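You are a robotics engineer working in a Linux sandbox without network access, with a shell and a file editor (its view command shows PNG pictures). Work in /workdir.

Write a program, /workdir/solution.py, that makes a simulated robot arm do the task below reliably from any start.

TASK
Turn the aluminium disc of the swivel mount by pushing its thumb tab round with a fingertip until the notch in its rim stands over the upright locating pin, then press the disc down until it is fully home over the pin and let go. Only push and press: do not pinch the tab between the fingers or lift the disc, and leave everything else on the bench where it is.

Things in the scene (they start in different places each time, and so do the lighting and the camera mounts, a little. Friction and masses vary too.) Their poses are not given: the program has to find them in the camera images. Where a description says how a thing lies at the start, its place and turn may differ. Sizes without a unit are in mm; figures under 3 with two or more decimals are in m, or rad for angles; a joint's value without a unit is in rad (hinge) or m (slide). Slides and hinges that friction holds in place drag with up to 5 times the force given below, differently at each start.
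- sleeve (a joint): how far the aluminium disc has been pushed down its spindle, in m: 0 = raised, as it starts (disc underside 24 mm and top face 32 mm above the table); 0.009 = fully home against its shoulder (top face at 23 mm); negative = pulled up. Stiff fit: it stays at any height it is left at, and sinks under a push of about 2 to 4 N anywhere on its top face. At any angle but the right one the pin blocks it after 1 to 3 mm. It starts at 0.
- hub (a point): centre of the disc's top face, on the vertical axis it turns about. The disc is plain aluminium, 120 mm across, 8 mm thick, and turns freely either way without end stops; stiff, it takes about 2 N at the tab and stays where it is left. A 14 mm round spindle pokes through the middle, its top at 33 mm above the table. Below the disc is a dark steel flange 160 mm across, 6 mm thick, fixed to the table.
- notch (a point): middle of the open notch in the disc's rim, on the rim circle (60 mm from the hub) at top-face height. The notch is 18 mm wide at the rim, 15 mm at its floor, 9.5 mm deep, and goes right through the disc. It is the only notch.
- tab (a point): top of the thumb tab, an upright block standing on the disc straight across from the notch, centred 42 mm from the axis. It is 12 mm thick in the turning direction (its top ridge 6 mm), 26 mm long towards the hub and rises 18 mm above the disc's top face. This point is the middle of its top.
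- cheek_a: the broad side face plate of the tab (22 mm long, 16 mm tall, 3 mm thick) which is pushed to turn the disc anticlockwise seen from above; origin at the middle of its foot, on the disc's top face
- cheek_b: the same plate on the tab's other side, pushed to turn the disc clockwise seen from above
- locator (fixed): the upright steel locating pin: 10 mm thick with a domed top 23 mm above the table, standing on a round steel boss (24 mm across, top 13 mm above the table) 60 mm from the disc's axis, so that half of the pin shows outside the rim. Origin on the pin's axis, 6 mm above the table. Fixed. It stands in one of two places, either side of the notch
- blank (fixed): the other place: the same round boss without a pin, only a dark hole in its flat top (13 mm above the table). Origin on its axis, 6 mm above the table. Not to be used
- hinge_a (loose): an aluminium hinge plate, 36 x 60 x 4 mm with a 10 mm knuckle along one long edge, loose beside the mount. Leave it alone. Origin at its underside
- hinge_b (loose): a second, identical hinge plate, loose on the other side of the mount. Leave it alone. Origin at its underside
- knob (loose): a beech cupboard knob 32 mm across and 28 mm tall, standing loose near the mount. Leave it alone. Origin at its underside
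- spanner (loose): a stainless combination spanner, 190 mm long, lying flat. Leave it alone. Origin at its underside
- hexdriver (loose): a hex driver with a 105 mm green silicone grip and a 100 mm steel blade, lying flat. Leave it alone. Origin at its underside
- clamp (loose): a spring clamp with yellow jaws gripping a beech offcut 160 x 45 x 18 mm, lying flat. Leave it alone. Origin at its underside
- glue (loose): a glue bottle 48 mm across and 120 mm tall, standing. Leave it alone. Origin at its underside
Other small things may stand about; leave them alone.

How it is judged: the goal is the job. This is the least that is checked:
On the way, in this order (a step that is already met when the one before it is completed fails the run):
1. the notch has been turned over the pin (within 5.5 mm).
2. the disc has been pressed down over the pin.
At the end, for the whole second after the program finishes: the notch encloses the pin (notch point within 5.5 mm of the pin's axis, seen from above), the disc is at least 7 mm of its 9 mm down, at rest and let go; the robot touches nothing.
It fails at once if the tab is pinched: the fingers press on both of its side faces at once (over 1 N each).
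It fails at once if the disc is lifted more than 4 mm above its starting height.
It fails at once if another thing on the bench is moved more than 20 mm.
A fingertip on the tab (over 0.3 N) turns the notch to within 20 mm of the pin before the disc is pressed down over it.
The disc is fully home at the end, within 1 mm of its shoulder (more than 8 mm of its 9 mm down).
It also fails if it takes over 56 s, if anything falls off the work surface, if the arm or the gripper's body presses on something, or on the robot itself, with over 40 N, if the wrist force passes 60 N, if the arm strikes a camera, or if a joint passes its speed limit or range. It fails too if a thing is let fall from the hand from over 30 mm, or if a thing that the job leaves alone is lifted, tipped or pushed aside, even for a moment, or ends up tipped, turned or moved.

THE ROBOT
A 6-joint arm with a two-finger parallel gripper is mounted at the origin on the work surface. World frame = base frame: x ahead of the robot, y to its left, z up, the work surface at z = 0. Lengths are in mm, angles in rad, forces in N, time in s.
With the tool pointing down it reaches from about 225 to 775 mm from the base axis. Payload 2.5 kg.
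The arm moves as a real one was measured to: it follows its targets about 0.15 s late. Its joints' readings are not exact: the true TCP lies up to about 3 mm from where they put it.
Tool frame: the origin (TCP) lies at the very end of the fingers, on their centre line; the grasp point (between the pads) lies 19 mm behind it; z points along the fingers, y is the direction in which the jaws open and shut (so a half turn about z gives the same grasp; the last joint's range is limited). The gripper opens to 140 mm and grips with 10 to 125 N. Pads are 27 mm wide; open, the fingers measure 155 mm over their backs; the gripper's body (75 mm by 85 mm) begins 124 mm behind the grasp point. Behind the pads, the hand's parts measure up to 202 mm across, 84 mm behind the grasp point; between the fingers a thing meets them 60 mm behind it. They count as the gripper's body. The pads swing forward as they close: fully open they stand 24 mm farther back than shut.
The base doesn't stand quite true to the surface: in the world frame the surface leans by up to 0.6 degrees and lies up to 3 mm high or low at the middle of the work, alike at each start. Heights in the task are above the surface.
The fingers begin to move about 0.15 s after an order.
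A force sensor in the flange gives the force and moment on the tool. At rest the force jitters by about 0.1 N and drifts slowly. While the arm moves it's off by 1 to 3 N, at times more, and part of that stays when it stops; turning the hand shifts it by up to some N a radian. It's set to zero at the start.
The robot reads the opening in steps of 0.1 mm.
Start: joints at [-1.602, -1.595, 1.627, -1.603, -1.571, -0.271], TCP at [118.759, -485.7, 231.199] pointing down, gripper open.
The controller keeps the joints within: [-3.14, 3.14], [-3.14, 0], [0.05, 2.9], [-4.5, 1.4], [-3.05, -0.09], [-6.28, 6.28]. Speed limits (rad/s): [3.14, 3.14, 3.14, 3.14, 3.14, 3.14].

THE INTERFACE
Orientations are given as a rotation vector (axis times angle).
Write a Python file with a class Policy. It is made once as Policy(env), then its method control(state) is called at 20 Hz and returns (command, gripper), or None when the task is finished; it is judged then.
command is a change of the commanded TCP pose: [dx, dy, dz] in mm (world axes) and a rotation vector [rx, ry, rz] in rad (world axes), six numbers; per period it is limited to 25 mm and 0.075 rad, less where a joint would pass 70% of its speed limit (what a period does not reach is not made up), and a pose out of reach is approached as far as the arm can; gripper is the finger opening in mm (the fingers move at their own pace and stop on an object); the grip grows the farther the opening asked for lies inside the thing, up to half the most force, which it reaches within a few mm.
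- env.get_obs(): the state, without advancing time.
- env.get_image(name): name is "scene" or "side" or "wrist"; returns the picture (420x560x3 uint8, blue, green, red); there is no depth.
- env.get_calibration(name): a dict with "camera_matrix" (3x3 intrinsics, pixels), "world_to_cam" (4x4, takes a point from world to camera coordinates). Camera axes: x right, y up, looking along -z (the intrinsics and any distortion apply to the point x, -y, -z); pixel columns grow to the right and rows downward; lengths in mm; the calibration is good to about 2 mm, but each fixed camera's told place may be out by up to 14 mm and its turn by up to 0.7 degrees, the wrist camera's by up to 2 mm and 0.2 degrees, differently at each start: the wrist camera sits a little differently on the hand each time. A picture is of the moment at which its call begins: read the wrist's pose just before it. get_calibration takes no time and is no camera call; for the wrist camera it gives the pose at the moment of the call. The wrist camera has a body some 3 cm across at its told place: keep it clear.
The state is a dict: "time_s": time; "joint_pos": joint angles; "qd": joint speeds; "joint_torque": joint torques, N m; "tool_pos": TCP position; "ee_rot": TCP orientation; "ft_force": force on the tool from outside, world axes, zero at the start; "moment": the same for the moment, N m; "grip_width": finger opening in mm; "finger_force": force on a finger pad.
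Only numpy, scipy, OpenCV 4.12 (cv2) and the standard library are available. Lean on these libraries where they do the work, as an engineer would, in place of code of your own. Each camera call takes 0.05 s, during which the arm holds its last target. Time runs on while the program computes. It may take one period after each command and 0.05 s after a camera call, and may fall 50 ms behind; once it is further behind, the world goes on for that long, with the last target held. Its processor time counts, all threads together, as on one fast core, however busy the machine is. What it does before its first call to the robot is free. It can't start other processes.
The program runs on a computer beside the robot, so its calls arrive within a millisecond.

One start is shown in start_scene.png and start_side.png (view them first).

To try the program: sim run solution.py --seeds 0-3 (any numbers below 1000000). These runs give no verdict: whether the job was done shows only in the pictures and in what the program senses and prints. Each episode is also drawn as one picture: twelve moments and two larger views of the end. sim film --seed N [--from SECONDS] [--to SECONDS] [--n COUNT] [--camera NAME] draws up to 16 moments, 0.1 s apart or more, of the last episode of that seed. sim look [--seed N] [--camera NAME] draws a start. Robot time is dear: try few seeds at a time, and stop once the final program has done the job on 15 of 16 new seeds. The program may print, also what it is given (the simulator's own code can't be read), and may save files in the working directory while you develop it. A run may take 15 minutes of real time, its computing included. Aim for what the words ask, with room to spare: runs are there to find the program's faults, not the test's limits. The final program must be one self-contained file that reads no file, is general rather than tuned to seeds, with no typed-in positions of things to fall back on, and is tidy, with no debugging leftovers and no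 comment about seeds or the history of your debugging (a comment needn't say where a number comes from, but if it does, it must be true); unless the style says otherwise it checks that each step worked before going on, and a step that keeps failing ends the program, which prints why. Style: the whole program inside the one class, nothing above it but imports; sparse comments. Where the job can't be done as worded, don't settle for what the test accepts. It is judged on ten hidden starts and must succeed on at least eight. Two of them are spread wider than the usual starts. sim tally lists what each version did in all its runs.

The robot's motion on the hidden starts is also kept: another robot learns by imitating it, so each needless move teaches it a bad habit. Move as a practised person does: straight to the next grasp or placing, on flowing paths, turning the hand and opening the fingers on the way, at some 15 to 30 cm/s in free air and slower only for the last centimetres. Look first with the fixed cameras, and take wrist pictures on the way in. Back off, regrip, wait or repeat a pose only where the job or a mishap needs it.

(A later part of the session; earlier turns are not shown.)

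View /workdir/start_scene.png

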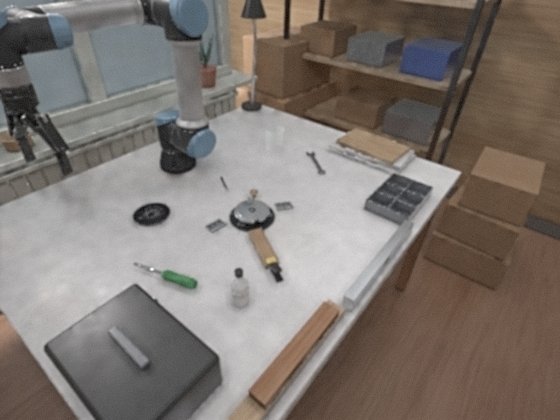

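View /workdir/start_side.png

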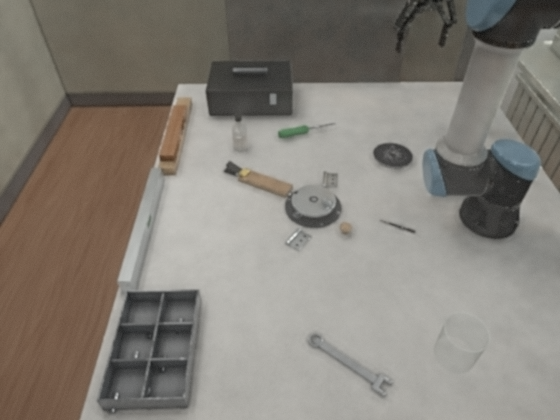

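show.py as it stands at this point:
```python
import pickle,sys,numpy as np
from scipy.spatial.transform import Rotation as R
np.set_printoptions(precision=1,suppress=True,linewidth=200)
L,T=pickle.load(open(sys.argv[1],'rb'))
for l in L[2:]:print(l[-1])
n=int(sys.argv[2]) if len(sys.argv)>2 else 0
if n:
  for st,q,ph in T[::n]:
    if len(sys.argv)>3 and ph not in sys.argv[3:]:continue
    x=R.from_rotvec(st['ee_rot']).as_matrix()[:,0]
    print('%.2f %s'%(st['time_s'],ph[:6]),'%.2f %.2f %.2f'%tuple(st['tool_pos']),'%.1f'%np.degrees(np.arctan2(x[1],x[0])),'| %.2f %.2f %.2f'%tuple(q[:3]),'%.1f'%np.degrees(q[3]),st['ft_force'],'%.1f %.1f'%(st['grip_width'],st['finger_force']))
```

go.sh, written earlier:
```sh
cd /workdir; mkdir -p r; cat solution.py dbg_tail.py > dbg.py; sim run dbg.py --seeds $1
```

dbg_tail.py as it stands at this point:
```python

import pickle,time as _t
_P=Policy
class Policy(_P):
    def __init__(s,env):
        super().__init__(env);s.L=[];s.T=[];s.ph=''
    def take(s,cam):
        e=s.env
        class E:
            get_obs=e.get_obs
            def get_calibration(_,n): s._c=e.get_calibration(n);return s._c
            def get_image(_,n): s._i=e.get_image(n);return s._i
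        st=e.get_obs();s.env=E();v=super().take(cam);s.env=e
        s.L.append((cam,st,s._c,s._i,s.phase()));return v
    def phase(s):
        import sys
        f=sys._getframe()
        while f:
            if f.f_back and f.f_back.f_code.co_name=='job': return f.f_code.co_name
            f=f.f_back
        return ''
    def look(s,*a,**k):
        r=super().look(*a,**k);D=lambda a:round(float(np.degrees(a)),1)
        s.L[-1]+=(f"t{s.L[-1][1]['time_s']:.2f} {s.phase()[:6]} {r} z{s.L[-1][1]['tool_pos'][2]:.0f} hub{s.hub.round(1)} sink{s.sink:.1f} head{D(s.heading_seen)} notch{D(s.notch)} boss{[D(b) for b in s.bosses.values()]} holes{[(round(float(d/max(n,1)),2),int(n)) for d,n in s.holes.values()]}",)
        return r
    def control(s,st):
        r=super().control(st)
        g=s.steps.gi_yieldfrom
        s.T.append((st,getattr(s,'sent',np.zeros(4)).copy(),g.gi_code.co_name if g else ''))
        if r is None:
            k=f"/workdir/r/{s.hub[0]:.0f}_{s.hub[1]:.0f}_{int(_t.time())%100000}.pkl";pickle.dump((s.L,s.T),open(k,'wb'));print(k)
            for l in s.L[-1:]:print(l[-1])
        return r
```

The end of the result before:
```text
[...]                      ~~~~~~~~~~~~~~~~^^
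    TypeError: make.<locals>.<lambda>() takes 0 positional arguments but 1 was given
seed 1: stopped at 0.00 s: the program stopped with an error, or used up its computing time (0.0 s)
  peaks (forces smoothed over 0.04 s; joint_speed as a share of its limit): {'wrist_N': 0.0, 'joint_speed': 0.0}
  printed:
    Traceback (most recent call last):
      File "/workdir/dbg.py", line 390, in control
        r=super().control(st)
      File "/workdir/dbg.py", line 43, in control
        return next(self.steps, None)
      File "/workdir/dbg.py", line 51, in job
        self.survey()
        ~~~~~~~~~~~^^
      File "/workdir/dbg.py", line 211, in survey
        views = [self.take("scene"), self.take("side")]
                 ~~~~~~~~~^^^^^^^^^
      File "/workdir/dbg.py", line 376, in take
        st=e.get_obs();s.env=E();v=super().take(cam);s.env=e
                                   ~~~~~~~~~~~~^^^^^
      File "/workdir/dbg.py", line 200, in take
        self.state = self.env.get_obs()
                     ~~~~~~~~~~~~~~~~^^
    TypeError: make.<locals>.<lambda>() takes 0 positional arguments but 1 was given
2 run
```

```bash
cd /workdir; sed -i 's/get_obs=e.get_obs/get_obs=staticmethod(e.get_obs)/' dbg_tail.py; bash go.sh 0-1; for f in r/*; do python3 show.py $f 2; done
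```

```text
seed 0: ran (13.4 s)
  peaks (forces smoothed over 0.04 s; joint_speed as a share of its limit): {'wrist_N': 31.0, 'joint_speed': 0.3}
  printed:
    /workdir/r/584_212_17530.pkl
    t12.05 look True z93 hub[583.6 211.9  -5.7] sink7.4 head96.8 notch103.1 boss[100.5, -25.5] holes[(-0.08, 40), (1.07, 32)]
seed 1: ran (13.05 s)
  peaks (forces smoothed over 0.04 s; joint_speed as a share of its limit): {'wrist_N': 34.61, 'joint_speed': 0.3}
  printed:
    /workdir/r/626_-79_17527.pkl
    t11.70 look True z93 hub[626.4 -78.5  -5.6] sink6.9 head-54.8 notch-61.5 boss[66.0, -60.0] holes[(0.0, 0), (0.06, 234)]
seed 0 drawn, picture: /workdir/pics/film_12_0.png
seed 1 drawn, picture: /workdir/pics/film_12_1.png
2 run
t2.85 approa True z164 hub[581.2 215.2  -5.1] sink-1.5 head-7.1 notch34.9 boss[117.5, -25.5] holes[(0.0, 0), (1.1, 18)]
t3.15 lower_ True z152 hub[581.5 214.5  -5.7] sink-1.9 head2.2 notch34.9 boss[100.5, -25.5] holes[(0.0, 0), (1.08, 29)]
t3.45 lower_ True z127 hub[581.8 213.8  -6.1] sink-2.4 head13.0 notch34.8 boss[100.5, -25.5] holes[(0.0, 0), (1.07, 32)]
t3.75 lower_ True z88 hub[582.2 213.2  -5.7] sink-1.9 head21.4 notch34.9 boss[100.5, -25.5] holes[(0.0, 0), (1.07, 32)]
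t4.15 turn True z42 hub[582.5 213.   -5.4] sink-1.7 head23.4 notch34.9 boss[100.5, -25.5] holes[(0.0, 0), (1.07, 32)]
t4.50 turn True z34 hub[582.7 212.8  -5.3] sink-1.6 head28.5 notch34.9 boss[100.5, -25.5] holes[(0.0, 0), (1.07, 32)]
t4.85 turn True z34 hub[583.  212.5  -5.3] sink-1.6 head43.7 notch42.4 boss[100.5, -25.5] holes[(0.0, 0), (1.07, 32)]
t5.20 turn True z34 hub[583.2 212.2  -5.5] sink-1.9 head59.7 notch58.3 boss[100.5, -25.5] holes[(0.0, 0), (1.07, 32)]
t5.55 turn True z33 hub[583.6 212.   -5.5] sink-1.8 head75.7 notch74.2 boss[100.5, -25.5] holes[(0.19, 4), (1.07, 32)]
t5.90 turn True z33 hub[584.  212.   -5.6] sink-2.0 head91.3 notch89.7 boss[100.5, -25.5] holes[(0.15, 9), (1.07, 32)]
t6.25 turn True z33 hub[584.2 212.   -5.6] sink-2.0 head99.9 notch98.5 boss[100.5, -25.5] holes[(0.06, 14), (1.07, 32)]
t6.55 turn True z33 hub[584.3 212.   -5.5] sink-2.0 head101.8 notch100.4 boss[100.5, -25.5] holes[(0.01, 19), (1.07, 32)]
t12.05 look True z93 hub[583.6 211.9  -5.7] sink7.4 head96.8 notch103.1 boss[100.5, -25.5] holes[(-0.08, 40), (1.07, 32)]
0.00 approa 118.76 -485.70 231.20 -76.3 | 119.86 -483.90 230.99 -76.0 [0. 0. 0.] 140.0 0.0
0.20 approa 118.98 -485.35 231.14 -76.2 | 125.37 -474.92 229.93 -75.0 [-1.  -0.3 -0.1] 140.0 0.0
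0.30 approa 121.24 -481.60 230.62 -75.8 | 135.28 -458.75 228.03 -73.0 [-1.4 -1.4  0.1] 130.1 0.0
0.40 approa 127.25 -471.90 229.48 -74.6 | 148.98 -436.38 225.40 -70.3 [-1.8 -1.2  0.6] 105.2 0.0
0.50 approa 137.45 -455.56 227.65 -72.6 | 163.17 -413.22 222.68 -67.5 [-1.3 -0.8  0.2] 80.1 0.0
0.60 approa 150.45 -434.68 225.33 -70.1 | 177.36 -390.06 219.96 -64.7 [-2.3 -0.6 -0.1] 55.2 0.0
0.70 approa 164.39 -412.16 222.77 -67.4 | 191.55 -366.90 217.24 -61.9 [-2.9 -0.2 -0.1] 30.1 0.0
0.80 approa 178.55 -389.16 220.08 -64.6 | 205.75 -343.74 214.51 -59.1 [-2.9  0.4 -0.6] 5.2 0.0
0.90 approa 192.76 -366.08 217.36 -61.8 | 219.94 -320.58 211.79 -56.3 [-3.3 -0.6 -0.4] 0.0 0.0
1.00 approa 206.99 -342.95 214.62 -59.0 | 234.13 -297.41 209.07 -53.5 [-3.   0.2 -1. ] 0.0 0.0
1.10 approa 221.21 -319.81 211.86 -56.2 | 248.32 -274.25 206.35 -50.7 [-3.5 -0.1 -0.5] 0.0 0.0
1.20 approa 235.42 -296.68 209.11 -53.4 | 262.51 -251.09 203.63 -47.9 [-3.   0.9 -0.7] 0.0 0.0
1.30 approa 249.64 -273.56 206.36 -50.6 | 276.71 -227.93 200.90 -45.1 [-5.9 -0.5 -0.3] 0.0 0.0
1.40 approa 263.84 -250.42 203.60 -47.8 | 290.90 -204.77 198.18 -42.3 [-4.9  1.3 -0.8] 0.0 0.0
1.50 approa 278.03 -227.30 200.86 -45.0 | 305.09 -181.61 195.46 -39.5 [-5.1  0.7 -0.2] 0.0 0.0
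1.60 approa 292.21 -204.18 198.12 -42.2 | 319.28 -158.45 192.74 -36.7 [-5.8  0.6 -0. ] 0.0 0.0
1.70 approa 306.41 -181.11 195.45 -39.3 | 333.47 -135.28 190.02 -33.9 [-6.4 -1.  -0.2] 0.0 0.0
1.80 approa 320.56 -157.97 192.66 -36.5 | 347.67 -112.12 187.29 -31.1 [-7.3 -0.8 -0.5] 0.0 0.0
1.90 approa 334.72 -134.86 189.96 -33.7 | 361.86 -88.96 184.57 -28.2 [-6.4 -1.7 -0.1] 0.0 0.0
2.00 approa 348.88 -111.75 187.26 -30.9 | 376.05 -65.80 181.85 -25.4 [-7.5 -1.9  0. ] 0.0 0.0
2.10 approa 363.04 -88.64 184.57 -28.1 | 390.24 -42.64 179.13 -22.6 [-8.2 -1.9  0.6] 0.0 0.0
2.20 approa 377.20 -65.51 181.88 -25.3 | 404.43 -19.48 176.41 -19.8 [-9.7 -2.4  0. ] 0.0 0.0
2.30 approa 391.36 -42.38 179.20 -22.5 | 418.63 3.68 173.68 -17.0 [-8.8 -1.3  0.6] 0.0 0.0
2.40 approa 405.53 -19.24 176.50 -19.7 | 432.82 26.85 170.96 -14.2 [-8.9 -2.8 -1. ] 0.0 0.0
2.50 approa 419.70 3.90 173.83 -16.9 | 447.01 50.01 168.24 -11.4 [-9.8 -3.3 -0.5] 0.0 0.0
2.60 approa 433.87 27.06 171.13 -14.1 | 461.20 73.17 165.52 -8.6 [-10.   -4.5  -0.3] 0.0 0.0
2.70 approa 448.05 50.23 168.45 -11.3 | 475.39 96.33 162.80 -5.8 [-10.   -3.   -1.2] 0.0 0.0
2.80 approa 462.23 73.41 165.75 -8.5 | 489.59 119.49 160.08 -3.0 [-9.1 -4.5 -1.4] 0.0 0.0
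2.95 lower_ 482.09 106.19 161.80 -4.6 | 503.44 143.97 152.48 2.1 [-9.8 -4.6  0.6] 0.0 0.0
3.05 lower_ 493.56 125.41 158.08 -1.5 | 509.38 155.73 145.13 5.8 [-9.9 -5.7  1.2] 0.0 0.0
3.15 lower_ 502.61 142.11 151.89 2.2 | 518.17 172.80 132.41 11.3 [-10.2  -5.4  -0.5] 0.0 0.0
3.30 lower_ 511.69 159.72 141.87 7.3 | 523.81 183.65 122.39 14.8 [-11.3  -7.7   0.3] 0.0 0.0
3.40 lower_ 518.16 172.14 132.32 11.2 | 529.07 193.78 110.59 18.1 [-12.   -7.6   0.7] 0.0 0.0
3.55 lower_ 526.08 187.89 116.81 16.2 | 535.47 205.16 88.68 21.9 [-11.4  -8.7  -0.8] 0.0 0.0
3.65 lower_ 531.29 196.78 104.17 19.1 | 537.22 208.26 72.72 22.9 [-11.9  -8.1  -0.3] 0.0 0.0
3.75 lower_ 534.97 203.78 88.35 21.4 | 538.13 208.92 52.37 23.3 [-11.2  -8.2  -0.4] 0.0 0.0
3.90 lower_ 537.37 208.06 67.31 22.8 | 538.25 208.93 43.71 23.4 [-11.   -9.3   0.1] 0.0 0.0
4.00 lower_ 537.89 208.68 54.03 23.2 | 538.26 208.93 38.33 23.4 [-12.4  -8.3  -0.6] 0.0 0.0
4.10 lower_ 538.07 208.84 44.85 23.3 | 538.26 208.93 35.42 23.4 [-11.3  -9.5  -0.3] 0.0 0.0
4.25 turn 538.16 208.88 37.47 23.4 | 538.75 206.83 34.04 26.0 [-11.1  -9.3   0.1] 0.0 0.0
4.35 turn 538.39 208.18 35.37 24.3 | 539.32 203.87 33.77 29.8 [-11.6  -9.6  -0.7] 0.0 0.0
4.45 turn 538.79 206.32 34.31 26.7 | 540.21 200.44 33.68 34.4 [-11.1  -9.   -0.6] 0.0 0.0
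4.60 turn 539.77 202.19 33.79 32.1 | 542.17 195.30 33.70 41.3 [-11.1  -9.9  -0.1] 0.0 0.0
4.70 turn 540.77 199.08 33.71 36.4 | 543.73 192.09 33.71 45.9 [-12.9  -9.7   0.5] -0.0 1.1
4.80 turn 542.06 195.57 33.65 41.3 | 545.52 189.03 33.71 50.5 [-13.2 -10.9   0. ] -0.0 1.0
4.95 turn 544.36 190.89 33.64 47.9 | 548.89 184.47 33.73 57.3 [-12.4 -11.8   0.4] -0.0 0.9
5.05 turn 546.23 187.91 33.63 52.4 | 551.28 181.79 33.73 61.9 [-13.  -13.6   0.7] -0.0 1.0
5.15 turn 548.63 184.64 33.62 57.3 | 553.85 179.33 33.73 66.5 [-14.2 -15.   -0.1] -0.0 1.0
5.30 turn 552.19 180.71 33.62 63.9 | 558.24 175.88 33.53 73.4 [-11.1 -15.5   0. ] -0.0 1.0
5.40 turn 554.79 178.40 33.53 68.4 | 561.26 173.97 33.49 78.0 [-12.1 -15.7  -0.3] -0.0 1.1
5.50 turn 558.00 175.96 33.46 73.4 | 564.40 172.32 33.48 82.6 [-11.4 -17.6   0.7] -0.0 1.0
5.65 turn 562.46 173.19 33.41 80.0 | 569.63 170.21 33.47 89.4 [-10.3 -17.7   1.3] -0.0 1.0
5.75 turn 565.63 171.65 33.40 84.4 | 572.59 169.33 33.47 93.4 [ -8.9 -19.3   1.3] -0.0 1.1
5.85 turn 569.25 170.21 33.40 89.2 | 574.91 168.79 33.47 96.4 [ -7.9 -19.4   0.4] -0.0 1.0
6.00 turn 573.32 168.97 33.38 94.5 | 577.60 168.35 33.45 99.5 [ -6.3 -18.9   1. ] -0.0 0.9
6.10 turn 575.42 168.52 33.37 97.2 | 578.58 168.21 33.45 100.8 [ -6.4 -19.    0.5] -0.0 0.9
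6.20 turn 577.16 168.21 33.36 99.2 | 579.13 168.15 33.45 101.4 [ -6.  -19.9   0.7] -0.0 0.9
6.35 turn 578.58 168.02 33.36 100.9 | 579.61 168.12 33.44 101.9 [ -5.8 -19.6   0.7] -0.0 0.9
6.45 turn 579.05 167.96 33.36 101.5 | 579.70 168.12 33.44 101.9 [ -5.8 -19.7   0.3] -0.0 0.9
6.55 press 579.37 167.94 33.36 101.8 | 579.10 168.21 33.44 101.1 [ -5.8 -20.1   0.4] -0.0 0.9
6.70 press 579.43 167.97 33.37 101.7 | 578.47 168.30 33.44 100.3 [ -4.9 -19.5   0.4] -0.0 0.6
6.80 press 579.03 168.21 33.42 101.1 | 577.85 168.40 33.44 99.4 [ -4.7 -18.4   0. ] -0.0 0.0
6.90 press 578.44 168.31 33.44 100.2 | 577.23 168.49 33.44 98.6 [ -4.9 -18.5   0.7] -0.0 0.0
7.00 press 577.83 168.40 33.44 99.4 | 576.60 168.58 33.44 97.8 [ -4.7 -18.   -0.1] -0.0 0.0
7.10 press 577.20 168.50 33.44 98.6 | 576.18 168.65 33.44 97.2 [ -4.7 -18.    0.1] -0.0 0.0
7.20 press 576.63 168.58 33.44 97.8 | 576.00 168.67 33.44 97.0 [ -4.7 -18.   -0.2] -0.0 0.0
7.30 press 576.25 168.64 33.45 97.3 | 575.93 168.68 33.44 96.9 [ -4.4 -18.3  -0.3] -0.0 0.0
7.40 press 576.05 168.67 33.44 97.0 | 575.91 168.69 33.44 96.8 [ -4.5 -18.5  -0. ] -0.0 0.0
7.50 press 575.96 168.68 33.44 96.9 | 575.90 168.69 33.44 96.8 [ -4.3 -18.7  -0.2] -0.0 0.0
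7.60 press 575.92 168.69 33.44 96.8 | 575.90 168.69 33.44 96.8 [ -4.4 -18.5  -0.2] -0.0 0.0
7.70 press 575.90 168.69 33.43 96.8 | 575.90 168.69 32.84 96.8 [ -4.4 -18.5  -0.2] -0.0 0.0
7.80 press 575.91 168.69 33.24 96.8 | 575.90 168.69 32.24 96.8 [ -4.1 -18.1  -0.3] -0.0 0.0
7.90 press 575.90 168.69 32.77 96.8 | 575.90 168.69 31.64 96.8 [ -4.4 -18.1  -0.2] -0.0 0.0
8.00 press 575.90 168.69 32.20 96.8 | 575.90 168.69 31.04 96.8 [ -4.5 -18.3  -0. ] -0.0 0.0
8.10 press 575.89 168.69 31.61 96.8 | 575.90 168.69 30.44 96.8 [ -4.  -17.9   0.2] -0.0 0.0
8.20 press 575.90 168.69 31.02 96.8 | 575.90 168.69 29.84 96.8 [ -4.4 -18.3   0. ] -0.0 0.0
8.30 press 575.89 168.69 30.41 96.8 | 575.90 168.69 29.24 96.8 [ -4.3 -18.4   0.1] -0.0 0.0
8.40 press 575.90 168.69 29.82 96.8 | 575.90 168.69 28.64 96.8 [ -4.7 -18.7   0.4] -0.0 0.0
8.50 press 575.90 168.69 29.22 96.8 | 575.90 168.69 28.04 96.8 [ -4.4 -18.2   0.3] -0.0 0.0
8.60 press 575.92 168.67 28.65 96.8 | 575.90 168.69 27.44 96.8 [ -5.2 -18.8   2.4] 0.0 1.1
8.70 press 576.02 168.64 28.31 96.8 | 575.90 168.69 26.84 96.8 [ -7.2 -19.5   7.1] 0.0 3.4
8.80 press 576.13 168.59 27.94 96.8 | 575.90 168.69 26.24 96.8 [ -7.4 -19.8   8.6] 0.0 4.2
8.90 press 576.14 168.59 27.38 96.8 | 575.90 168.69 25.64 96.8 [ -7.8 -19.8   8.4] 0.0 4.2
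9.00 press 576.13 168.58 26.78 96.8 | 575.89 168.69 25.04 96.8 [ -7.9 -20.    8.8] 0.0 4.2
9.10 press 576.14 168.58 26.19 96.8 | 575.89 168.69 24.44 96.8 [ -8.  -19.8   8.6] 0.0 4.2
9.20 press 576.14 168.58 25.59 96.8 | 575.89 168.69 23.84 96.8 [ -7.8 -20.1   8.5] 0.0 4.2
9.30 press 576.14 168.58 24.99 96.8 | 575.89 168.69 23.24 96.8 [ -7.8 -20.1   8.8] 0.0 4.2
9.40 press 576.13 168.58 24.38 96.8 | 575.89 168.69 22.64 96.8 [ -7.7 -20.    8.7] 0.0 4.2
9.50 press 576.13 168.58 23.78 96.8 | 575.89 168.69 22.04 96.8 [ -8.  -20.    8.4] 0.0 4.2
9.60 press 576.13 168.58 23.18 96.8 | 575.89 168.69 21.44 96.8 [ -7.6 -20.2   8.9] 0.0 4.2
9.70 press 576.13 168.58 22.57 96.8 | 575.89 168.69 20.84 96.8 [ -7.8 -20.3   8.7] 0.0 4.2
9.80 press 576.13 168.57 21.98 96.8 | 575.89 168.69 20.24 96.8 [ -7.8 -20.1   8.5] 0.0 4.2
9.90 press 576.13 168.57 21.38 96.8 | 575.89 168.69 19.64 96.8 [ -8.  -20.    8.6] 0.0 4.2
10.00 press 576.12 168.57 20.77 96.8 | 575.89 168.69 19.04 96.8 [ -7.8 -20.4   8.7] 0.0 4.2
10.10 press 576.12 168.57 20.17 96.8 | 575.89 168.69 18.44 96.8 [ -7.8 -20.2   9. ] 0.0 4.2
10.20 press 576.12 168.57 19.57 96.8 | 575.89 168.69 17.84 96.8 [ -7.8 -20.1   8.8] 0.0 4.2
10.30 press 576.16 168.55 19.01 96.8 | 575.89 168.69 17.24 96.8 [ -7.9 -20.9  11.2] 0.0 5.4
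10.40 press 576.40 168.47 18.72 96.8 | 575.89 168.69 16.64 96.8 [ -8.8 -21.2  14.9] 0.0 7.3
10.50 press 576.64 168.40 18.43 96.8 | 575.89 168.69 16.04 96.8 [ -9.1 -21.8  18.8] 0.0 9.1
10.60 press 576.86 168.33 18.14 96.8 | 575.89 168.69 15.44 96.8 [ -9.4 -22.6  22.6] 0.0 11.0
10.70 press 577.10 168.26 17.85 96.8 | 575.89 168.69 15.14 96.8 [-10.  -23.4  26.1] 0.0 12.9
10.80 press 577.32 168.19 17.61 96.8 | 575.89 168.69 15.14 96.8 [-10.9 -24.   29. ] 0.0 14.5
10.90 press 577.44 168.16 17.55 96.8 | 575.89 168.69 15.14 96.8 [-10.8 -23.9  30.3] 0.0 14.9
11.00 press 577.47 168.15 17.53 96.8 | 575.89 168.69 15.14 96.8 [-10.7 -24.   30. ] 0.0 15.0
11.10 lift 577.48 168.15 17.53 96.8 | 575.89 168.69 17.39 96.8 [-11.  -24.3  30.3] 0.0 15.0
11.20 lift 577.38 168.17 17.87 96.8 | 575.89 168.69 28.64 96.8 [ -9.4 -22.9  24.8] 0.0 12.6
11.30 lift 576.25 168.52 21.00 96.8 | 575.89 168.69 47.59 96.8 [ -5.5 -18.8  -1.5] -0.0 0.0
11.40 lift 575.70 168.65 31.96 96.8 | 575.89 168.69 64.07 96.8 [ -4.7 -18.9  -1.4] -0.0 0.0
11.50 lift 576.04 168.69 48.31 96.8 | 575.89 168.69 76.28 96.8 [ -4.9 -18.6  -1.9] -0.0 0.0
11.60 lift 576.19 168.71 63.53 96.8 | 575.89 168.69 84.64 96.8 [ -5.4 -18.5   0.4] -0.0 0.0
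11.70 lift 576.18 168.71 75.42 96.8 | 575.89 168.69 89.78 96.8 [ -4.9 -19.    0.2] -0.0 0.0
11.80 lift 576.11 168.71 83.76 96.8 | 575.89 168.69 92.52 96.8 [ -4.5 -18.3   0.2] -0.0 0.0
11.90 lift 576.04 168.70 89.02 96.8 | 575.89 168.69 93.76 96.8 [ -4.1 -18.7  -0.3] -0.0 0.0
12.00 lift 575.99 168.70 91.98 96.8 | 575.89 168.69 94.24 96.8 [ -4.5 -18.7  -0.5] -0.0 0.0
t2.15 approa True z168 hub[624.3 -77.   -5.3] sink-1.9 head-24.0 notch18.7 boss[106.9, -60.0] holes[(0.0, 0), (0.09, 74)]
t2.45 lower_ True z156 hub[624.1 -77.7  -5.5] sink-1.9 head-13.4 notch18.8 boss[66.0, -60.0] holes[(0.0, 0), (0.07, 123)]
t2.75 lower_ True z140 hub[623.7 -78.3  -5.6] sink-1.9 head1.2 notch18.8 boss[66.0, -60.0] holes[(0.0, 0), (0.09, 149)]
t3.05 lower_ True z118 hub[623.4 -79.1  -5.3] sink-1.6 head15.9 notch18.8 boss[66.0, -60.0] holes[(0.0, 0), (0.08, 161)]
t3.35 lower_ True z83 hub[623.3 -79.7  -5.1] sink-1.3 head27.6 notch18.7 boss[66.0, -60.0] holes[(0.0, 0), (0.08, 161)]
t3.70 turn True z43 hub[623.5 -79.9  -4.8] sink-1.4 head30.1 notch18.7 boss[66.0, -60.0] holes[(0.0, 0), (0.08, 161)]
t4.05 turn True z35 hub[623.6 -79.7  -4.8] sink-1.4 head25.1 notch18.7 boss[66.0, -60.0] holes[(0.0, 0), (0.08, 161)]
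t4.40 turn True z34 hub[623.9 -79.2  -4.9] sink-1.5 head9.9 notch8.9 boss[65.9, -60.0] holes[(0.0, 0), (0.08, 163)]
t4.75 turn True z34 hub[624.5 -78.8  -5. ] sink-1.6 head-6.2 notch-6.5 boss[65.9, -60.0] holes[(0.0, 0), (0.08, 171)]
t5.10 turn True z34 hub[625.3 -78.5  -5.2] sink-1.9 head-22.2 notch-22.1 boss[66.0, -60.0] holes[(0.0, 0), (0.08, 183)]
t5.45 turn True z34 hub[626.1 -78.5  -5.2] sink-2.0 head-38.2 notch-38.2 boss[66.0, -60.0] holes[(0.0, 0), (0.09, 195)]
t5.80 turn True z34 hub[626.6 -78.6  -5.2] sink-2.0 head-52.6 notch-52.8 boss[65.9, -60.0] holes[(0.0, 0), (0.09, 203)]
t6.15 turn True z34 hub[627.  -78.7  -5.1] sink-2.0 head-58.9 notch-59.5 boss[65.9, -60.0] holes[(0.0, 0), (0.08, 208)]
t6.35 turn True z34 hub[627.  -78.7  -5.1] sink-2.0 head-59.8 notch-60.5 boss[65.9, -60.0] holes[(0.0, 0), (0.08, 213)]
t11.70 look True z93 hub[626.4 -78.5  -5.6] sink6.9 head-54.8 notch-61.5 boss[66.0, -60.0] holes[(0.0, 0), (0.06, 234)]
0.00 approa 118.76 -485.70 231.20 -76.3 | 120.36 -484.37 230.92 -76.0 [0. 0. 0.] 140.0 0.0
0.20 approa 119.08 -485.44 231.14 -76.2 | 128.38 -477.72 229.53 -74.9 [-0.5 -0.4 -0.1] 140.0 0.0
0.30 approa 122.39 -482.67 230.47 -75.7 | 142.82 -465.74 227.03 -72.8 [-0.9 -0.4 -0. ] 130.1 0.0
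0.40 approa 131.12 -475.56 228.98 -74.5 | 162.78 -449.18 223.57 -70.0 [-0.6 -0.8  0.9] 105.2 0.0
0.50 approa 145.89 -463.54 226.48 -72.4 | 183.45 -432.03 219.99 -67.0 [-0.5  0.8  0.8] 80.1 0.0
0.60 approa 164.72 -448.15 223.31 -69.7 | 204.12 -414.88 216.41 -64.0 [ 0.4  0.7 -0.2] 55.2 0.0
0.70 approa 184.93 -431.52 219.86 -66.9 | 224.79 -397.73 212.83 -61.1 [ 0.9  0.6 -1.4] 30.1 0.0
0.80 approa 205.49 -414.53 216.32 -63.9 | 245.47 -380.58 209.25 -58.1 [0.6 0.3 0.2] 5.2 0.0
0.90 approa 226.13 -397.43 212.74 -61.0 | 266.14 -363.43 205.67 -55.2 [1.1 1.7 0.2] 0.0 0.0
1.00 approa 246.78 -380.31 209.15 -58.0 | 286.81 -346.28 202.09 -52.2 [1.2 0.9 1.4] 0.0 0.0
1.10 approa 267.43 -363.18 205.56 -55.0 | 307.48 -329.13 198.51 -49.2 [ 0.3  1.7 -0.2] 0.0 0.0
1.20 approa 288.09 -346.06 201.98 -52.1 | 328.16 -311.98 194.93 -46.3 [ 1.5  2.1 -0.4] 0.0 0.0
1.30 approa 308.74 -328.96 198.43 -49.1 | 348.83 -294.83 191.35 -43.3 [1.2 2.3 1.7] 0.0 0.0
1.40 approa 329.38 -311.82 194.81 -46.2 | 369.50 -277.68 187.77 -40.4 [ 2.7  2.9 -0.3] 0.0 0.0
1.50 approa 350.02 -294.69 191.25 -43.2 | 390.17 -260.53 184.19 -37.4 [ 2.   2.7 -0.4] 0.0 0.0
1.60 approa 370.66 -277.56 187.69 -40.2 | 410.85 -243.38 180.61 -34.4 [ 1.3  4.9 -1.3] 0.0 0.0
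1.70 approa 391.31 -260.43 184.13 -37.3 | 431.52 -226.23 177.03 -31.5 [ 1.3  3.  -0.4] 0.0 0.0
1.80 approa 411.96 -243.31 180.57 -34.3 | 452.19 -209.08 173.45 -28.5 [1.3 4.9 1.3] 0.0 0.0
1.90 approa 432.61 -226.17 177.02 -31.4 | 472.86 -191.93 169.87 -25.6 [3.  4.6 1.1] 0.0 0.0
2.00 approa 453.26 -209.03 173.46 -28.4 | 493.54 -174.78 166.29 -22.6 [ 2.5  4.8 -0.4] 0.0 0.0
2.10 approa 473.92 -191.89 169.90 -25.4 | 514.21 -157.63 162.71 -19.7 [2.5 5.3 0. ] 0.0 0.0
2.25 lower_ 502.96 -167.54 164.78 -21.3 | 536.22 -140.70 156.66 -13.8 [ 3.9  6.3 -0.6] 0.0 0.0
2.35 lower_ 520.17 -153.81 161.17 -17.9 | 543.89 -136.25 151.77 -8.9 [3.5 6.9 0.7] 0.0 0.0
2.45 lower_ 534.09 -143.16 156.49 -13.4 | 552.71 -131.74 144.46 -2.1 [3.  6.2 0.3] 0.0 0.0
2.60 lower_ 545.80 -135.58 149.77 -7.0 | 560.33 -127.89 137.42 3.8 [1.5 7.6 0.6] 0.0 0.0
2.70 lower_ 553.31 -131.65 143.78 -1.5 | 566.79 -124.63 130.67 8.8 [2.  7.1 1. ] 0.0 0.0
2.85 lower_ 563.05 -126.51 134.29 5.9 | 576.13 -120.04 118.83 16.1 [2.1 8.3 0.2] 0.0 0.0
2.95 lower_ 569.30 -123.62 127.66 10.7 | 582.09 -117.12 109.28 20.7 [0.1 8.4 0.8] 0.0 0.0
3.05 lower_ 576.05 -120.23 118.50 15.9 | 589.72 -113.69 91.18 26.8 [ 1.1  8.3 -0.4] 0.0 0.0
3.20 lower_ 584.25 -116.36 104.63 22.3 | 592.61 -112.46 76.45 29.2 [1.7 9.9 0.7] 0.0 0.0
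3.30 lower_ 589.15 -114.18 90.95 26.2 | 593.58 -112.05 61.20 30.0 [ 0.2 10.4  0.1] 0.0 0.0
3.45 lower_ 592.55 -112.42 69.24 29.2 | 593.74 -112.42 45.74 30.2 [-0.1 11.   0.2] 0.0 0.0
3.55 lower_ 593.52 -112.37 57.23 29.8 | 593.75 -112.44 39.80 30.2 [ 0.3 11.1 -0.9] 0.0 0.0
3.65 lower_ 593.59 -112.37 47.05 30.1 | 593.75 -112.44 36.50 30.2 [ 0.  10.5 -1.3] 0.0 0.0
3.80 turn 593.65 -112.41 38.80 30.1 | 592.46 -111.26 34.72 27.6 [ 0.5 10.8 -0.5] 0.0 0.0
3.90 turn 593.27 -112.05 36.34 29.2 | 590.45 -109.14 34.37 23.7 [-0.4 10.6  0.1] 0.0 0.0
4.00 turn 592.00 -110.83 34.99 26.8 | 588.22 -106.42 34.24 19.1 [ 0.2 10.4 -0.4] 0.0 0.0
4.15 turn 589.40 -107.80 34.41 21.5 | 585.36 -101.86 34.23 12.3 [2.3 8.5 0.2] -0.0 0.8
4.25 turn 587.70 -105.46 34.40 17.2 | 583.73 -98.72 34.22 7.7 [ 3.2  6.1 -1.2] -0.0 1.4
4.35 turn 585.73 -102.19 34.39 12.3 | 582.34 -95.47 34.22 3.1 [ 3.9  6.7 -0.5] -0.0 1.3
4.50 turn 583.52 -97.58 34.43 5.7 | 581.04 -89.99 34.12 -3.8 [4.8 6.3 0.4] -0.0 1.1
4.60 turn 582.40 -94.35 34.39 1.2 | 580.37 -86.46 34.10 -8.4 [4.6 4.6 0.9] -0.0 1.3
4.70 turn 581.39 -90.49 34.36 -3.8 | 579.95 -82.93 34.09 -12.9 [4.  3.7 0. ] -0.0 1.3
4.85 turn 580.53 -85.34 34.35 -10.4 | 580.31 -77.30 34.04 -19.8 [5.  3.8 0.7] -0.0 1.1
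4.95 turn 580.37 -81.88 34.30 -14.9 | 580.66 -73.73 34.04 -24.4 [2.2 2.2 1.2] -0.0 1.4
5.05 turn 580.48 -77.86 34.28 -19.8 | 581.23 -70.22 34.03 -29.0 [1.  2.8 2.1] -0.0 1.4
5.20 turn 581.08 -72.64 34.26 -26.4 | 583.16 -64.89 33.88 -35.9 [2.2 2.4 1.8] -0.0 1.2
5.30 turn 581.89 -69.21 34.16 -30.9 | 584.49 -61.54 33.85 -40.4 [-0.1  1.6  3.4] -0.0 1.5
5.40 turn 583.13 -65.36 34.07 -35.9 | 586.02 -58.33 33.84 -45.0 [-0.3  1.1  2.7] -0.0 1.5
5.55 turn 585.17 -60.48 34.03 -42.4 | 589.09 -54.14 33.83 -51.3 [0.9 1.  3. ] -0.0 1.3
5.65 turn 586.84 -57.47 33.96 -46.8 | 590.56 -52.19 33.82 -54.4 [-0.9  1.7  2.2] -0.0 1.5
5.75 turn 588.74 -54.59 33.91 -50.9 | 591.68 -50.79 33.82 -56.7 [-1.2  2.6  3. ] -0.0 1.5
5.90 turn 590.82 -51.83 33.90 -55.2 | 593.18 -49.64 33.82 -58.8 [-1.8  1.6  2.7] -0.0 1.4
6.00 turn 591.89 -50.67 33.88 -57.1 | 593.62 -49.25 33.83 -59.5 [-3.2  0.9  3.3] -0.0 1.5
6.10 turn 592.77 -49.83 33.84 -58.5 | 593.82 -49.06 33.83 -59.8 [-2.1  1.8  2.8] -0.0 1.4
6.25 turn 593.40 -49.23 33.83 -59.5 | 594.19 -49.07 33.86 -60.0 [-2.4  1.9  2.8] -0.0 1.4
6.35 press 593.64 -49.09 33.82 -59.8 | 593.83 -49.58 33.86 -59.2 [-2.9  1.6  1.8] -0.0 1.5
6.50 press 593.76 -49.18 33.78 -59.8 | 593.42 -50.08 33.86 -58.3 [-2.3  1.8  1.7] -0.0 1.3
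6.60 press 593.58 -49.55 33.78 -59.1 | 593.02 -50.59 33.86 -57.5 [ 0.4  2.1 -0.3] -0.0 0.4
6.70 press 593.39 -50.09 33.85 -58.3 | 592.62 -51.09 33.86 -56.6 [0.9 1.1 0.3] -0.0 0.0
6.80 press 593.00 -50.61 33.85 -57.4 | 592.22 -51.59 33.86 -55.8 [ 1.4  2.1 -0.6] -0.0 0.0
6.90 press 592.60 -51.11 33.86 -56.6 | 591.94 -51.94 33.86 -55.2 [ 1.6  2.  -0.3] -0.0 0.0
7.00 press 592.24 -51.57 33.86 -55.8 | 591.82 -52.08 33.86 -55.0 [2.  2.1 0.1] -0.0 0.0
7.10 press 591.99 -51.88 33.86 -55.3 | 591.78 -52.14 33.86 -54.9 [ 1.8  1.8 -0. ] -0.0 0.0
7.20 press 591.86 -52.05 33.86 -55.1 | 591.76 -52.16 33.86 -54.9 [ 1.6  1.8 -0. ] -0.0 0.0
7.30 press 591.80 -52.12 33.86 -54.9 | 591.76 -52.17 33.86 -54.8 [ 1.6  1.7 -0.3] -0.0 0.0
7.40 press 591.77 -52.15 33.86 -54.9 | 591.76 -52.17 33.86 -54.8 [2.  1.8 0.1] -0.0 0.0
7.50 press 591.76 -52.16 33.86 -54.9 | 591.76 -52.17 33.26 -54.8 [1.6 2.1 0.3] -0.0 0.0
7.60 press 591.77 -52.17 33.66 -54.8 | 591.76 -52.17 32.66 -54.8 [1.8 2.  0.2] -0.0 0.0
7.70 press 591.77 -52.17 33.19 -54.8 | 591.76 -52.17 32.06 -54.8 [1.9 1.7 0.2] -0.0 0.0
7.80 press 591.77 -52.17 32.63 -54.8 | 591.76 -52.17 31.46 -54.8 [1.7 1.8 0.9] -0.0 0.0
7.90 press 591.76 -52.17 32.03 -54.8 | 591.76 -52.17 30.86 -54.8 [1.8 1.8 0.4] -0.0 0.0
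8.00 press 591.76 -52.17 31.44 -54.8 | 591.76 -52.17 30.26 -54.8 [1.9 1.9 0.7] -0.0 0.0
8.10 press 591.76 -52.17 30.84 -54.8 | 591.76 -52.17 29.66 -54.8 [1.8 1.8 0.8] -0.0 0.0
8.20 press 591.75 -52.17 30.23 -54.8 | 591.76 -52.17 29.06 -54.8 [2.1 2.2 0.4] -0.0 0.0
8.30 press 591.75 -52.17 29.63 -54.8 | 591.76 -52.17 28.46 -54.8 [1.7 2.  0.8] -0.0 0.0
8.40 press 591.76 -52.16 29.09 -54.8 | 591.76 -52.17 27.86 -54.8 [0.7 2.4 3.8] 0.0 1.6
8.50 press 591.78 -52.15 28.68 -54.8 | 591.76 -52.17 27.26 -54.8 [-0.4  2.8  5.8] 0.0 2.6
8.60 press 591.78 -52.15 28.12 -54.8 | 591.76 -52.17 26.66 -54.8 [-1.1  3.2  5.5] 0.0 2.6
8.70 press 591.79 -52.15 27.53 -54.8 | 591.76 -52.17 26.06 -54.8 [-1.1  2.8  5.7] 0.0 2.6
8.80 press 591.79 -52.15 26.93 -54.8 | 591.76 -52.17 25.46 -54.8 [-1.1  2.9  5.4] 0.0 2.6
8.90 press 591.78 -52.15 26.32 -54.8 | 591.76 -52.17 24.86 -54.8 [-1.1  2.9  5.9] 0.0 2.6
9.00 press 591.78 -52.15 25.72 -54.8 | 591.76 -52.17 24.26 -54.8 [-1.   2.8  5.7] 0.0 2.6
9.10 press 591.78 -52.15 25.12 -54.8 | 591.76 -52.17 23.66 -54.8 [-1.1  2.8  5.5] 0.0 2.6
9.20 press 591.78 -52.15 24.52 -54.8 | 591.76 -52.17 23.06 -54.8 [-0.9  2.8  5.7] 0.0 2.6
9.30 press 591.77 -52.15 23.92 -54.8 | 591.76 -52.17 22.46 -54.8 [-0.8  3.   5.8] 0.0 2.6
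9.40 press 591.77 -52.15 23.32 -54.8 | 591.76 -52.17 21.86 -54.8 [-1.1  2.9  5.4] 0.0 2.6
9.50 press 591.77 -52.15 22.71 -54.8 | 591.76 -52.17 21.26 -54.8 [-0.9  2.9  5.5] 0.0 2.6
9.60 press 591.77 -52.15 22.12 -54.8 | 591.76 -52.17 20.66 -54.8 [-0.8  3.   5.9] 0.0 2.6
9.70 press 591.77 -52.15 21.52 -54.8 | 591.76 -52.17 20.06 -54.8 [-0.9  2.9  5.9] 0.0 2.6
9.80 press 591.76 -52.16 20.91 -54.8 | 591.76 -52.17 19.46 -54.8 [-1.4  2.7  6.2] 0.0 2.6
9.90 press 591.76 -52.16 20.31 -54.8 | 591.76 -52.17 18.86 -54.8 [-1.3  2.7  5.7] 0.0 2.6
10.00 press 591.77 -52.15 19.74 -54.8 | 591.76 -52.17 18.26 -54.8 [-2.4  3.4  8.4] 0.0 4.1
10.10 press 591.81 -52.12 19.40 -54.8 | 591.76 -52.17 17.66 -54.8 [-5.1  4.3 13.4] 0.0 6.7
10.20 press 591.85 -52.10 19.08 -54.8 | 591.76 -52.17 17.06 -54.8 [-6.9  5.  18.8] 0.0 9.1
10.30 press 591.93 -52.02 18.75 -54.8 | 591.76 -52.17 16.46 -54.8 [-9.1  6.2 23.2] 0.0 11.6
10.40 press 592.00 -51.93 18.43 -54.8 | 591.76 -52.17 16.46 -54.8 [-11.    7.8  27.8] 0.0 14.0
10.50 press 592.07 -51.87 18.26 -54.8 | 591.76 -52.17 16.46 -54.8 [-12.3   8.2  30.6] 0.0 15.3
10.60 press 592.09 -51.85 18.22 -54.8 | 591.76 -52.17 16.46 -54.8 [-12.4   8.3  31.1] 0.0 15.6
10.70 press 592.09 -51.84 18.21 -54.8 | 591.76 -52.17 16.46 -54.8 [-12.5   8.5  31.4] 0.0 15.6
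10.80 lift 592.10 -51.83 18.22 -54.8 | 591.76 -52.17 23.21 -54.8 [-12.6   8.4  30.9] 0.0 15.5
10.90 lift 591.91 -51.90 19.69 -54.8 | 591.76 -52.17 38.96 -54.8 [-1.9  4.4  8.3] 0.0 4.2
11.00 lift 591.52 -52.06 26.58 -54.8 | 591.76 -52.17 57.50 -54.8 [ 1.7  1.1 -1.3] 0.0 0.0
11.10 lift 591.74 -52.17 41.23 -54.8 | 591.76 -52.17 71.61 -54.8 [ 1.2  1.8 -0.2] 0.0 0.0
11.20 lift 592.00 -52.25 57.37 -54.8 | 591.76 -52.17 81.65 -54.8 [1.4 2.  0.6] 0.0 0.0
11.30 lift 592.04 -52.25 70.84 -54.8 | 591.76 -52.17 88.17 -54.8 [1.4 2.5 0.2] 0.0 0.0
11.40 lift 592.00 -52.24 80.77 -54.8 | 591.76 -52.17 91.89 -54.8 [ 2.2  1.8 -0.3] 0.0 0.0
11.50 lift 591.92 -52.21 87.34 -54.8 | 591.76 -52.17 93.70 -54.8 [ 1.8  1.7 -0.1] 0.0 0.0
11.60 lift 591.87 -52.20 91.24 -54.8 | 591.76 -52.17 94.46 -54.8 [ 1.4  2.3 -0.1] 0.0 0.0
11.70  591.82 -52.19 93.28 -54.8 | 591.76 -52.17 94.63 -54.8 [ 1.5  1.6 -0.5] 0.0 0.0
```

View /workdir/pics/film_12_0.png

```bash
cd /workdir; cat > mos.py <<'E'
import pickle,sys,cv2,numpy as np
rows=[]
for f in sys.argv[1:]:
    L,T=pickle.load(open(f,'rb'))
    tn=[l for l in L if l[4]=='turn']
    rows.append(np.hstack([cv2.resize(l[3][0:280,130:430],None,fx=1.5,fy=1.5,interpolation=cv2.INTER_CUBIC) for l in (tn[1],tn[-3],tn[-1],L[-1])]))
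cv2.imwrite('m.png',np.vstack(rows))
E
python3 mos.py r/*
```

View /workdir/m.png

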